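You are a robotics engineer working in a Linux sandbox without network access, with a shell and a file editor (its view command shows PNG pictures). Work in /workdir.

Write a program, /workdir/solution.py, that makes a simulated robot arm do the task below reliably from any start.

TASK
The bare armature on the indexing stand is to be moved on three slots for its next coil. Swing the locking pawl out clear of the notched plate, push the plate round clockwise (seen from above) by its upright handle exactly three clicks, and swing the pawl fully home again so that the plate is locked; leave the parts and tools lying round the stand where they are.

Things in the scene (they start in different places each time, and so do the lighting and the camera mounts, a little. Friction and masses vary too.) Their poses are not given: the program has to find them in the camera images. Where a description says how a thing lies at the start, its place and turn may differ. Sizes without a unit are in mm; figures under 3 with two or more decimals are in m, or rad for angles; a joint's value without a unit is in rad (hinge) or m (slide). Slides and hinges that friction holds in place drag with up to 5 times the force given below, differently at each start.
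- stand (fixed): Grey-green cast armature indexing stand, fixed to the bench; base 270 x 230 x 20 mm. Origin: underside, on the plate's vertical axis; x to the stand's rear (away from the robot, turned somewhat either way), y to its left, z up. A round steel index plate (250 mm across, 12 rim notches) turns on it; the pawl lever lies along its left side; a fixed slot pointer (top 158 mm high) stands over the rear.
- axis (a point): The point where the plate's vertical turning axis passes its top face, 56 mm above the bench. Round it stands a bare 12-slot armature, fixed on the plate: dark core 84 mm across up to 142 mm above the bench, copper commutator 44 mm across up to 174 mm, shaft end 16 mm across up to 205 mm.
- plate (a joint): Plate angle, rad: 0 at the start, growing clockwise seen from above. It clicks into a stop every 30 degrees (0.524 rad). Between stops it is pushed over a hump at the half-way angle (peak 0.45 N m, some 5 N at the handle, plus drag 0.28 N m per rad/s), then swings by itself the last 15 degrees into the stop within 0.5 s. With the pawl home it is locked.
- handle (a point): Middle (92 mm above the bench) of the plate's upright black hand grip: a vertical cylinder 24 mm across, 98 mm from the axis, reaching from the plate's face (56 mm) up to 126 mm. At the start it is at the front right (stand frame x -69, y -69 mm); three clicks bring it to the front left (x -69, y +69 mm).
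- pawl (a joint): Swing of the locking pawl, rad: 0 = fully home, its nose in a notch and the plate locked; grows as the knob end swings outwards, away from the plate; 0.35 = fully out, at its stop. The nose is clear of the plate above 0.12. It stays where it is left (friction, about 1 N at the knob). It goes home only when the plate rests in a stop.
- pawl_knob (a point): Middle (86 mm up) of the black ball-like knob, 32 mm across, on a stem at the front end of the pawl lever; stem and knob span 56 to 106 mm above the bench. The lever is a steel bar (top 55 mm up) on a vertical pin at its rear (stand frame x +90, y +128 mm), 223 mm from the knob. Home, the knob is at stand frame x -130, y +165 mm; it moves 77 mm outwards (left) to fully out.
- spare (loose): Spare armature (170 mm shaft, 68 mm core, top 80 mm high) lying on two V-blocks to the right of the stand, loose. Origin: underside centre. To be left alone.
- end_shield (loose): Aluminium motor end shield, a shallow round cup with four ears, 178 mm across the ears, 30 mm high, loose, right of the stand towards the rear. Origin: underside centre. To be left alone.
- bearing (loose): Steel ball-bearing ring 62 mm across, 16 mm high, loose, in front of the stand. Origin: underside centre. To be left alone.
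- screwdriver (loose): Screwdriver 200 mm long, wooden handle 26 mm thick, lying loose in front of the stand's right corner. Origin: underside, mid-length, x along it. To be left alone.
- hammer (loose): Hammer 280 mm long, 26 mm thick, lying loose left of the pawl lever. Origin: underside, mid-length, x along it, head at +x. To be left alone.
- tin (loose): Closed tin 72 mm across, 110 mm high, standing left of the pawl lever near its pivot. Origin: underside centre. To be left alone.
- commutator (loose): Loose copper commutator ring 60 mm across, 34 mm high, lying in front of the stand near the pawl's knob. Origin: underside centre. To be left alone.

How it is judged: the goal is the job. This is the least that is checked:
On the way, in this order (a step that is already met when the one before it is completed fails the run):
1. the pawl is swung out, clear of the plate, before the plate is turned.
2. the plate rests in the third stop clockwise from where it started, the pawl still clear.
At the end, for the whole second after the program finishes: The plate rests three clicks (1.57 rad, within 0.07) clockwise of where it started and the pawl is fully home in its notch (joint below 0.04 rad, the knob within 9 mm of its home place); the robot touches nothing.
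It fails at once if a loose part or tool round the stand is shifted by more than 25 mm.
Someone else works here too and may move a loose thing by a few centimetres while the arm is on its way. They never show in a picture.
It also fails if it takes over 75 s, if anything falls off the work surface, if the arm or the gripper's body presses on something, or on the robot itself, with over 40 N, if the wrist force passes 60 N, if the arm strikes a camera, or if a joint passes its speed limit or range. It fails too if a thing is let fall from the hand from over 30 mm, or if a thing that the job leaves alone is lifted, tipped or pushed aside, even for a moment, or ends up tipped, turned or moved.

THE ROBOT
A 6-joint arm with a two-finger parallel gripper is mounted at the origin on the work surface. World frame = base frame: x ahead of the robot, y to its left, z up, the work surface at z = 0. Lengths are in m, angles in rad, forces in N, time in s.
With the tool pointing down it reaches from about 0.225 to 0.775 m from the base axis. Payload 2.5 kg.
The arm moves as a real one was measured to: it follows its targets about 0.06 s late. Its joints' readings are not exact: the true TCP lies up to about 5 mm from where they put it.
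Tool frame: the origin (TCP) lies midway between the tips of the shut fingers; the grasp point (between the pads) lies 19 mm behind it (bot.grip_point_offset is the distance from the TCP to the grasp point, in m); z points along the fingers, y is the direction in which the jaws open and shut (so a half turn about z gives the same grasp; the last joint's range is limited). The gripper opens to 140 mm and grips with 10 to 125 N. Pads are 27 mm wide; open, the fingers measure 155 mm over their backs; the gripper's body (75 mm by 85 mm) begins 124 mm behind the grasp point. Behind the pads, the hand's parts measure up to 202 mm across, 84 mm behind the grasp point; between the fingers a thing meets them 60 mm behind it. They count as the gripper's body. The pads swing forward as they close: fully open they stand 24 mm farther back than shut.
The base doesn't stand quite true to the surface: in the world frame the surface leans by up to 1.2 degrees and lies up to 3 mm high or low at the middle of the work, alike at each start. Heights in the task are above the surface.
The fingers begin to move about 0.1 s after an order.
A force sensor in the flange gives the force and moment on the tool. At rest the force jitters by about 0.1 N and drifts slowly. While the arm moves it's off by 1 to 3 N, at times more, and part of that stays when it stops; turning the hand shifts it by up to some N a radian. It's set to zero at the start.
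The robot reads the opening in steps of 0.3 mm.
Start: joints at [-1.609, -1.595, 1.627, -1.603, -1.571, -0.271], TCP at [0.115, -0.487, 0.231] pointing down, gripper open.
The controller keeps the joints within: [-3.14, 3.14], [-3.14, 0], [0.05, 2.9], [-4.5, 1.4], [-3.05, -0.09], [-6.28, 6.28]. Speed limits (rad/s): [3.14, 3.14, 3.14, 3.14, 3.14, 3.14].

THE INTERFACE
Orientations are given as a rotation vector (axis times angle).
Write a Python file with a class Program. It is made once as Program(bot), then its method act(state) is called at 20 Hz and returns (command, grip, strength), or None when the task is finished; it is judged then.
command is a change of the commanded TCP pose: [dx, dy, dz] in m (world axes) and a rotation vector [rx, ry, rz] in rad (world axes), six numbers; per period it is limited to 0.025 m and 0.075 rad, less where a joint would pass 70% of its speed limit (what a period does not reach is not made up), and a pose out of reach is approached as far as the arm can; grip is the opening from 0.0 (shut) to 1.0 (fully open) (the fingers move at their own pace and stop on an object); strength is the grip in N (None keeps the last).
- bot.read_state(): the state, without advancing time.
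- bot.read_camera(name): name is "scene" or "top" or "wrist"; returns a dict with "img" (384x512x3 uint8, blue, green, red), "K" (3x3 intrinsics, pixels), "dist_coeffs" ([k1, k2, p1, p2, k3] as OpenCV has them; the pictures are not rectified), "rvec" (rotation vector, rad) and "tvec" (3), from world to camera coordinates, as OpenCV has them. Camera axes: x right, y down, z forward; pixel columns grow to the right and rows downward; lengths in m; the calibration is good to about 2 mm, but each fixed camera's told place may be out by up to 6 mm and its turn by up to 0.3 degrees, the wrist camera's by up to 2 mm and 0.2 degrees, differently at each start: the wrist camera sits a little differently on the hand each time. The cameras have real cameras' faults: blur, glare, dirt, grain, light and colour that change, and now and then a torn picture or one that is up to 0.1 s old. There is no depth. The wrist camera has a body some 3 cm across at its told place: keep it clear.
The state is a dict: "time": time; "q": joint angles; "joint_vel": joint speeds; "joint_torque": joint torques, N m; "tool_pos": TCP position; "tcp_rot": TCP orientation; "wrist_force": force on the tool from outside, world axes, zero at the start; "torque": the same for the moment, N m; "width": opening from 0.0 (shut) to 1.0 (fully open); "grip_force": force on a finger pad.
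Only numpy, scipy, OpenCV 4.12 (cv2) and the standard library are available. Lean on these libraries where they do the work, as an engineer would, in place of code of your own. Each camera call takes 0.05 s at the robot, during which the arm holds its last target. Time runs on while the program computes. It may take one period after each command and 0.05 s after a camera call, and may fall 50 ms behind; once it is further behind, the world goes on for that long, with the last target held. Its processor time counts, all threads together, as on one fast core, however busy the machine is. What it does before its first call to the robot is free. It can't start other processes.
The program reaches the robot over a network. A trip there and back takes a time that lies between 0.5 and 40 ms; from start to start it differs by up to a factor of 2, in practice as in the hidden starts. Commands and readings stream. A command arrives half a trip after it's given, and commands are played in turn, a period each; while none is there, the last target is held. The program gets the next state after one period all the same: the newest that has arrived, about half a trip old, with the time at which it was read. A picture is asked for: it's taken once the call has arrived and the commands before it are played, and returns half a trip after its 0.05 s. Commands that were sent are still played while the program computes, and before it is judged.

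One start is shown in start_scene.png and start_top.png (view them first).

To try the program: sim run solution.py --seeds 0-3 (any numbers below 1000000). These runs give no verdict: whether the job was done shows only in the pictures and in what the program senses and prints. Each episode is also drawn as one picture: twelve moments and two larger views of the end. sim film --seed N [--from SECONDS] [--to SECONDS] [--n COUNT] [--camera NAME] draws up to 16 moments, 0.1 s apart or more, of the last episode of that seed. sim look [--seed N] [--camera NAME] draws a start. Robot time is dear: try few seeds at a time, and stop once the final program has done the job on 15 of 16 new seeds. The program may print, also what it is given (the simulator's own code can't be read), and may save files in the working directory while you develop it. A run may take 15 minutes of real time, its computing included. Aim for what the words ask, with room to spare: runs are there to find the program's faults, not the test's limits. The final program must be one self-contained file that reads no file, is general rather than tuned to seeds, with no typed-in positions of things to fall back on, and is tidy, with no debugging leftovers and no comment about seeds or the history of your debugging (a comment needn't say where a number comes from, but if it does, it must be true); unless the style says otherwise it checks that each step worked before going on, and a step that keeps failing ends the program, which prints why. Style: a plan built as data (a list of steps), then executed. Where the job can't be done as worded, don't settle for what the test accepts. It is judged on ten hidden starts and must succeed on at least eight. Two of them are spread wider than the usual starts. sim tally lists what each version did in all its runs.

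View /workdir/start_scene.png

View /workdir/start_top.png

```bash
cd /workdir; ls -la; sim --help; nproc; python3 -c "import cv2,scipy,numpy;print(cv2.__version__,scipy.__version__,numpy.__version__)"
```

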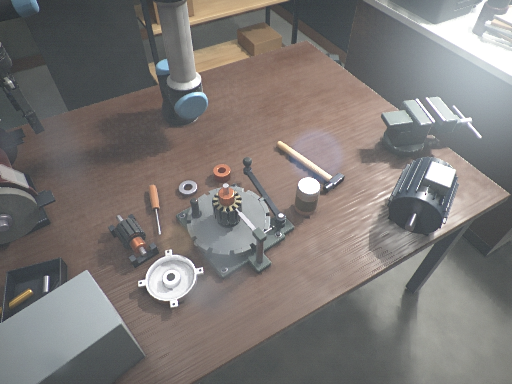

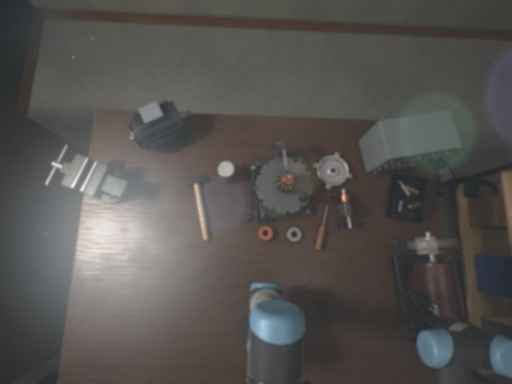

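```text
total 516
drwxr-xr-x  3 agent agent   4096 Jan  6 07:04 .
drwxr-xr-x 23 root  root    4096 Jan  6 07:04 ..
drwxr-xr-x  2 agent agent   4096 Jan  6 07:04 pics
-rw-r--r--  1 agent agent 298078 Jan  1  1970 start_scene.png
-rw-r--r--  1 agent agent 216208 Jan  1  1970 start_top.png
usage: sim [-h] {run,look,film,tally} ...

positional arguments:
  {run,look,film,tally}

options:
  -h, --help            show this help message and exit
4
4.12.0 1.16.1 2.3.5
```

```bash
cd /workdir; for c in run look film tally; do sim $c --help; done; ls pics; sim look --seed 1; sim look --seed 1 --camera wrist; ls pics
```

```text
usage: sim run [-h] [--seeds SEEDS] [--film] program

positional arguments:
  program

options:
  -h, --help     show this help message and exit
  --seeds SEEDS
  --film
usage: sim look [-h] [--seed SEED] [--camera CAMERA]

options:
  -h, --help       show this help message and exit
  --seed SEED
  --camera CAMERA
usage: sim film [-h] [--seed SEED] [--from START] [--to STOP] [--n N]
                [--camera CAMERA]

options:
  -h, --help       show this help message and exit
  --seed SEED
  --from START
  --to STOP
  --n N
  --camera CAMERA
usage: sim tally [-h] [program]

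positional arguments:
  program

options:
  -h, --help  show this help message and exit
picture: /workdir/pics/look_1.png
picture: /workdir/pics/look_2.png
look_1.png
look_2.png
```

View /workdir/pics/look_1.png

View /workdir/pics/look_2.png

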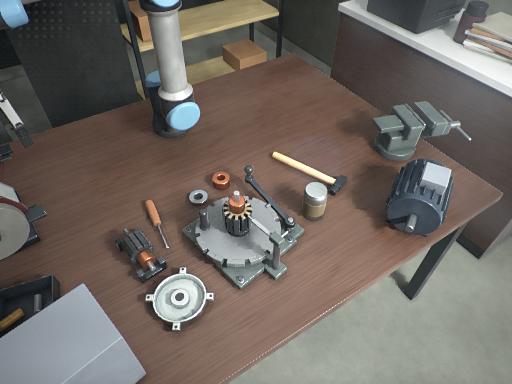

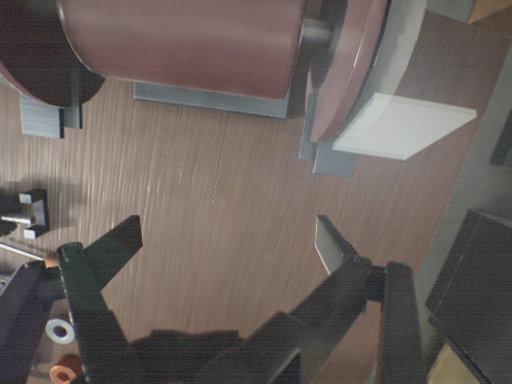

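```bash
cd /workdir; mkdir -p dev data; cat > dev/probe0.py <<'E'
import numpy as np, cv2, pickle, time
class Program:
    def __init__(s,bot):
        s.bot=bot
    def act(s,st):
        print(st, s.bot.grip_point_offset)
        d={'st':st}
        for n in ('scene','top','wrist'):
            c=s.bot.read_camera(n); d[n]=c
            R=cv2.Rodrigues(np.array(c['rvec'],float))[0]
            print(n,c['K'],c['dist_coeffs'],-R.T@np.array(c['tvec']),R, c.keys())
        pickle.dump(d,open('data/p0_%d.pkl'%(time.time()*1000),'wb'))
        return None
E
sim run dev/probe0.py --seeds 0-1; ls data pics
```

```text
seed 0: ran (1.52 s)
  peaks (forces smoothed over 0.04 s; joint_speed as a share of its limit): {'wrist_N': 0.02, 'joint_speed': 0.0}
  printed:
    {'time': 0.0, 'q': array([-1.609308, -1.5945  ,  1.627212, -1.6035  , -1.5708  , -0.27132 ]), 'joint_vel': array([ 0.00229881, -0.00072142, -0.00384732, -0.00220973, -0.00270518,
           -0.00011619]), 'joint_torque': array([ 1.32342783e-01, -2.33724920e+01, -2.36379923e+01, -2.64550337e+00,
           -1.12710971e-02,  1.90370302e-02]), 'tool_pos': array([ 0.11535234, -0.48651636,  0.23119296]), 'tcp_rot': array([-2.46440615e+00,  1.94840398e+00,  1.23714779e-05]), 'wrist_force': array([0., 0., 0.]), 'torque': array([-5.66847797e-05, -7.97572960e-04,  4.82460178e-04]), 'grip_force': 0.0, 'width': 1.0001} 0.0188
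    scene [[369.104   0.    255.5  ]
     [  0.    369.104 191.5  ]
     [  0.      0.      1.   ]] [-0.  0.  0.  0.  0.] [ 1.19526932 -0.33851343  0.96514945] [[ 0.51838597  0.85510748 -0.00819662]
     [ 0.64937016 -0.3998637  -0.64685965]
     [-0.55641206  0.33000033 -0.76256502]] dict_keys(['img', 'K', 'dist_coeffs', 'rvec', 'tvec'])
    top [[279.46666667   0.         258.61466667]
     [  0.         279.46666667 194.7       ]
     [  0.           0.           1.        ]] [0. 0. 0. 0. 0.] [0.33902222 0.05535585 1.19978458] [[-0.00738525 -0.99977242  0.02001395]
     [-0.98136188  0.00340292 -0.1921387 ]
     [ 0.19202686 -0.02105992 -0.98116368]] dict_keys(['img', 'K', 'dist_coeffs', 'rvec', 'tvec'])
    wrist [[266.98666667   0.         255.5       ]
     [  0.         270.77333333 191.5       ]
     [  0.           0.           1.        ]] [-0.0428 -0.001   0.      0.      0.    ] [ 0.11298662 -0.57023262  0.45547218] [[-9.73301460e-01 -2.29530187e-01 -4.01755635e-04]
     [-2.23080823e-01  9.45538614e-01  2.37047836e-01]
     [-5.40297587e-02  2.30808628e-01 -9.71497896e-01]] dict_keys(['img', 'K', 'dist_coeffs', 'rvec', 'tvec'])
seed 1: ran (1.54 s)
  peaks (forces smoothed over 0.04 s; joint_speed as a share of its limit): {'wrist_N': 0.02, 'joint_speed': 0.0}
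  printed:
    {'time': 0.0, 'q': array([-1.609296, -1.5945  ,  1.6272  , -1.6035  , -1.5708  , -0.271296]), 'joint_vel': array([-0.0002677 ,  0.00108779, -0.00329993, -0.00081955,  0.00443663,
            0.00312216]), 'joint_torque': array([  0.14265555, -23.43485321, -23.614455  ,  -2.63844089,
             0.04128048,   0.04430049]), 'tool_pos': array([ 0.11535801, -0.48651925,  0.23119886]), 'tcp_rot': array([ 2.46439401e+00, -1.94841841e+00, -1.25888660e-06]), 'wrist_force': array([0., 0., 0.]), 'torque': array([0.00924432, 0.00616253, 0.00348336]), 'grip_force': 0.0, 'width': 1.0001} 0.0188
    scene [[369.104   0.    255.5  ]
     [  0.    369.104 191.5  ]
     [  0.      0.      1.   ]] [-0.  0.  0.  0.  0.] [ 1.19877512 -0.36285526  0.92880202] [[ 0.54130959  0.84080732 -0.00519416]
     [ 0.62323395 -0.40536781 -0.6687723 ]
     [-0.56441419  0.35877569 -0.74344915]] dict_keys(['img', 'K', 'dist_coeffs', 'rvec', 'tvec'])
    top [[279.46666667   0.         258.61466667]
     [  0.         279.46666667 194.7       ]
     [  0.           0.           1.        ]] [0. 0. 0. 0. 0.] [0.32044838 0.06600515 1.22115088] [[-0.02020431 -0.99968754  0.01471732]
     [-0.97974675  0.01686384 -0.19952926]
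     [ 0.19921872 -0.0184506  -0.97978134]] dict_keys(['img', 'K', 'dist_coeffs', 'rvec', 'tvec'])
    wrist [[266.98666667   0.         255.5       ]
     [  0.         270.77333333 191.5       ]
     [  0.           0.           1.        ]] [-0.0428 -0.001   0.      0.      0.    ] [ 0.11298587 -0.57023275  0.45547058] [[-9.73301449e-01 -2.29530234e-01 -4.01799902e-04]
     [-2.23080882e-01  9.45538616e-01  2.37047771e-01]
     [-5.40297130e-02  2.30808573e-01 -9.71497912e-01]] dict_keys(['img', 'K', 'dist_coeffs', 'rvec', 'tvec'])
2 run
data:
p0_1799219084591.pkl
p0_1799219085518.pkl

pics:
look_1.png
look_2.png
```

```bash
cd /workdir; cat > dev/probe1.py <<'E'
import numpy as np, cv2, pickle, time
from scipy.spatial.transform import Rotation as Rot
def down(yaw): return Rot.from_euler('z',yaw)*Rot.from_euler('x',np.pi)
class Program:
    def __init__(s,bot):
        s.bot=bot; s.g=None; s.grip=1.0
    def act(s,st):
        s.st=st
        if s.g is None:
            s.p=st['tool_pos'].copy(); s.R=Rot.from_rotvec(st['tcp_rot']); s.g=s.run()
        return next(s.g,None)
    def move(s,p,yaw,T):
        p=np.array(p); p0=s.p.copy(); rv=(down(yaw)*s.R.inv()).as_rotvec(); n=int(T*20); u0=0
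        for i in range(1,n+1):
            u=(1-np.cos(np.pi*i/n))/2
            yield np.r_[(p-p0)*(u-u0),rv*(u-u0)],s.grip,20
            u0=u
        s.p=p; s.R=down(yaw)
    def wait(s,n):
        for i in range(n): yield np.zeros(6),s.grip,20
    def run(s):
        d={n:s.bot.read_camera(n) for n in ('scene','top')}
        yield from s.move([0.2,-0.45,0.36],-1.1,1)
        yield from s.move([0.5,-0.08,0.30],0,2.2)
        yield from s.wait(8)
        d['w0']=s.bot.read_camera('wrist'); d['s0']=s.st; print(s.st['tool_pos'],s.st['q'],s.st['wrist_force'])
        yield from s.move([0.42,0.0,0.25],0,1)
        yield from s.wait(8)
        d['w1']=s.bot.read_camera('wrist'); d['s1']=s.st
        pickle.dump(d,open('data/p1_%d.pkl'%(time.time()*1000),'wb'))
E
sim run dev/probe1.py --seeds 0-7; cat > dev/mont.py <<'E'
import pickle,glob,cv2,numpy as np,sys
D=[pickle.load(open(f,'rb')) for f in sorted(glob.glob('data/p1_*'))]
for k in ('scene','top','w0','w1'):
    im=[d[k]['img'] for d in D]
    cv2.imwrite(f'pics/m_{k}.png',np.vstack([np.hstack(im[:4]),np.hstack(im[4:8])]))
E
python3 dev/mont.py
```

```text
seed 0: ran (6.6 s)
  peaks (forces smoothed over 0.04 s; joint_speed as a share of its limit): {'wrist_N': 1.06, 'joint_speed': 0.25}
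  printed:
    [ 0.50000288 -0.08000284  0.29999509] [-0.42648  -1.570056  1.427064 -1.427796 -1.5708   -0.426456] [-9.04346668 -4.0034055  -0.37259056]
seed 1: ran (6.62 s)
  peaks (forces smoothed over 0.04 s; joint_speed as a share of its limit): {'wrist_N': 1.06, 'joint_speed': 0.25}
  printed:
    [ 0.49999824 -0.08000073  0.2999951 ] [-0.42648  -1.570068  1.427076 -1.427796 -1.5708   -0.42648 ] [1.65257406 6.44264294 0.17830532]
seed 2: ran (6.63 s)
  peaks (forces smoothed over 0.04 s; joint_speed as a share of its limit): {'wrist_N': 1.06, 'joint_speed': 0.25}
  printed:
    [ 0.4999921  -0.07999794  0.30000096] [-0.42648  -1.570092  1.427088 -1.427796 -1.5708   -0.42648 ] [-0.10252831  1.18510128  0.43156571]
seed 3: ran (6.65 s)
  peaks (forces smoothed over 0.04 s; joint_speed as a share of its limit): {'wrist_N': 1.05, 'joint_speed': 0.25}
  printed:
    [ 0.4999936  -0.07999862  0.2999951 ] [-0.42648  -1.57008   1.427088 -1.427796 -1.5708   -0.42648 ] [-2.34097287 -0.81173814 -0.81410973]
seed 4: ran (6.67 s)
  peaks (forces smoothed over 0.04 s; joint_speed as a share of its limit): {'wrist_N': 1.05, 'joint_speed': 0.25}
  printed:
    [ 0.4999968  -0.07999555  0.29998924] [-0.42648  -1.570068  1.427088 -1.427796 -1.570788 -0.426492] [ 5.8008685  -0.59217159  0.04366806]
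seed 5: ran (6.67 s)
  peaks (forces smoothed over 0.04 s; joint_speed as a share of its limit): {'wrist_N': 1.05, 'joint_speed': 0.25}
  printed:
    [ 0.50000425 -0.07998606  0.29998803] [-0.426456 -1.570044  1.427064 -1.427784 -1.570788 -0.426468] [-1.48054052 -3.75140511 -0.82523323]
seed 6: ran (6.62 s)
  peaks (forces smoothed over 0.04 s; joint_speed as a share of its limit): {'wrist_N': 1.06, 'joint_speed': 0.25}
  printed:
    [ 0.50001238 -0.08000263  0.30000095] [-0.42648  -1.570044  1.42704  -1.427796 -1.570788 -0.42648 ] [-4.81296308 -1.91194775 -0.26692069]
seed 7: ran (6.6 s)
  peaks (forces smoothed over 0.04 s; joint_speed as a share of its limit): {'wrist_N': 1.06, 'joint_speed': 0.25}
  printed:
    [ 0.5000074  -0.07998749  0.29999389] [-0.426456 -1.570044  1.427052 -1.427784 -1.570788 -0.426456] [-3.44766019  0.91423342 -0.25426849]
seed 0 drawn, picture: /workdir/pics/film_10_0.png
seed 1 drawn, picture: /workdir/pics/film_10_1.png
seed 2 drawn, picture: /workdir/pics/film_10_2.png
seed 3 drawn, picture: /workdir/pics/film_10_3.png
seed 4 drawn, picture: /workdir/pics/film_10_4.png
seed 5 drawn, picture: /workdir/pics/film_10_5.png
seed 6 drawn, picture: /workdir/pics/film_10_6.png
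seed 7 drawn, picture: /workdir/pics/film_10_7.png
8 run
```

View /workdir/pics/m_w0.png

View /workdir/pics/m_w1.png

View /workdir/pics/m_scene.png

View /workdir/pics/m_top.png

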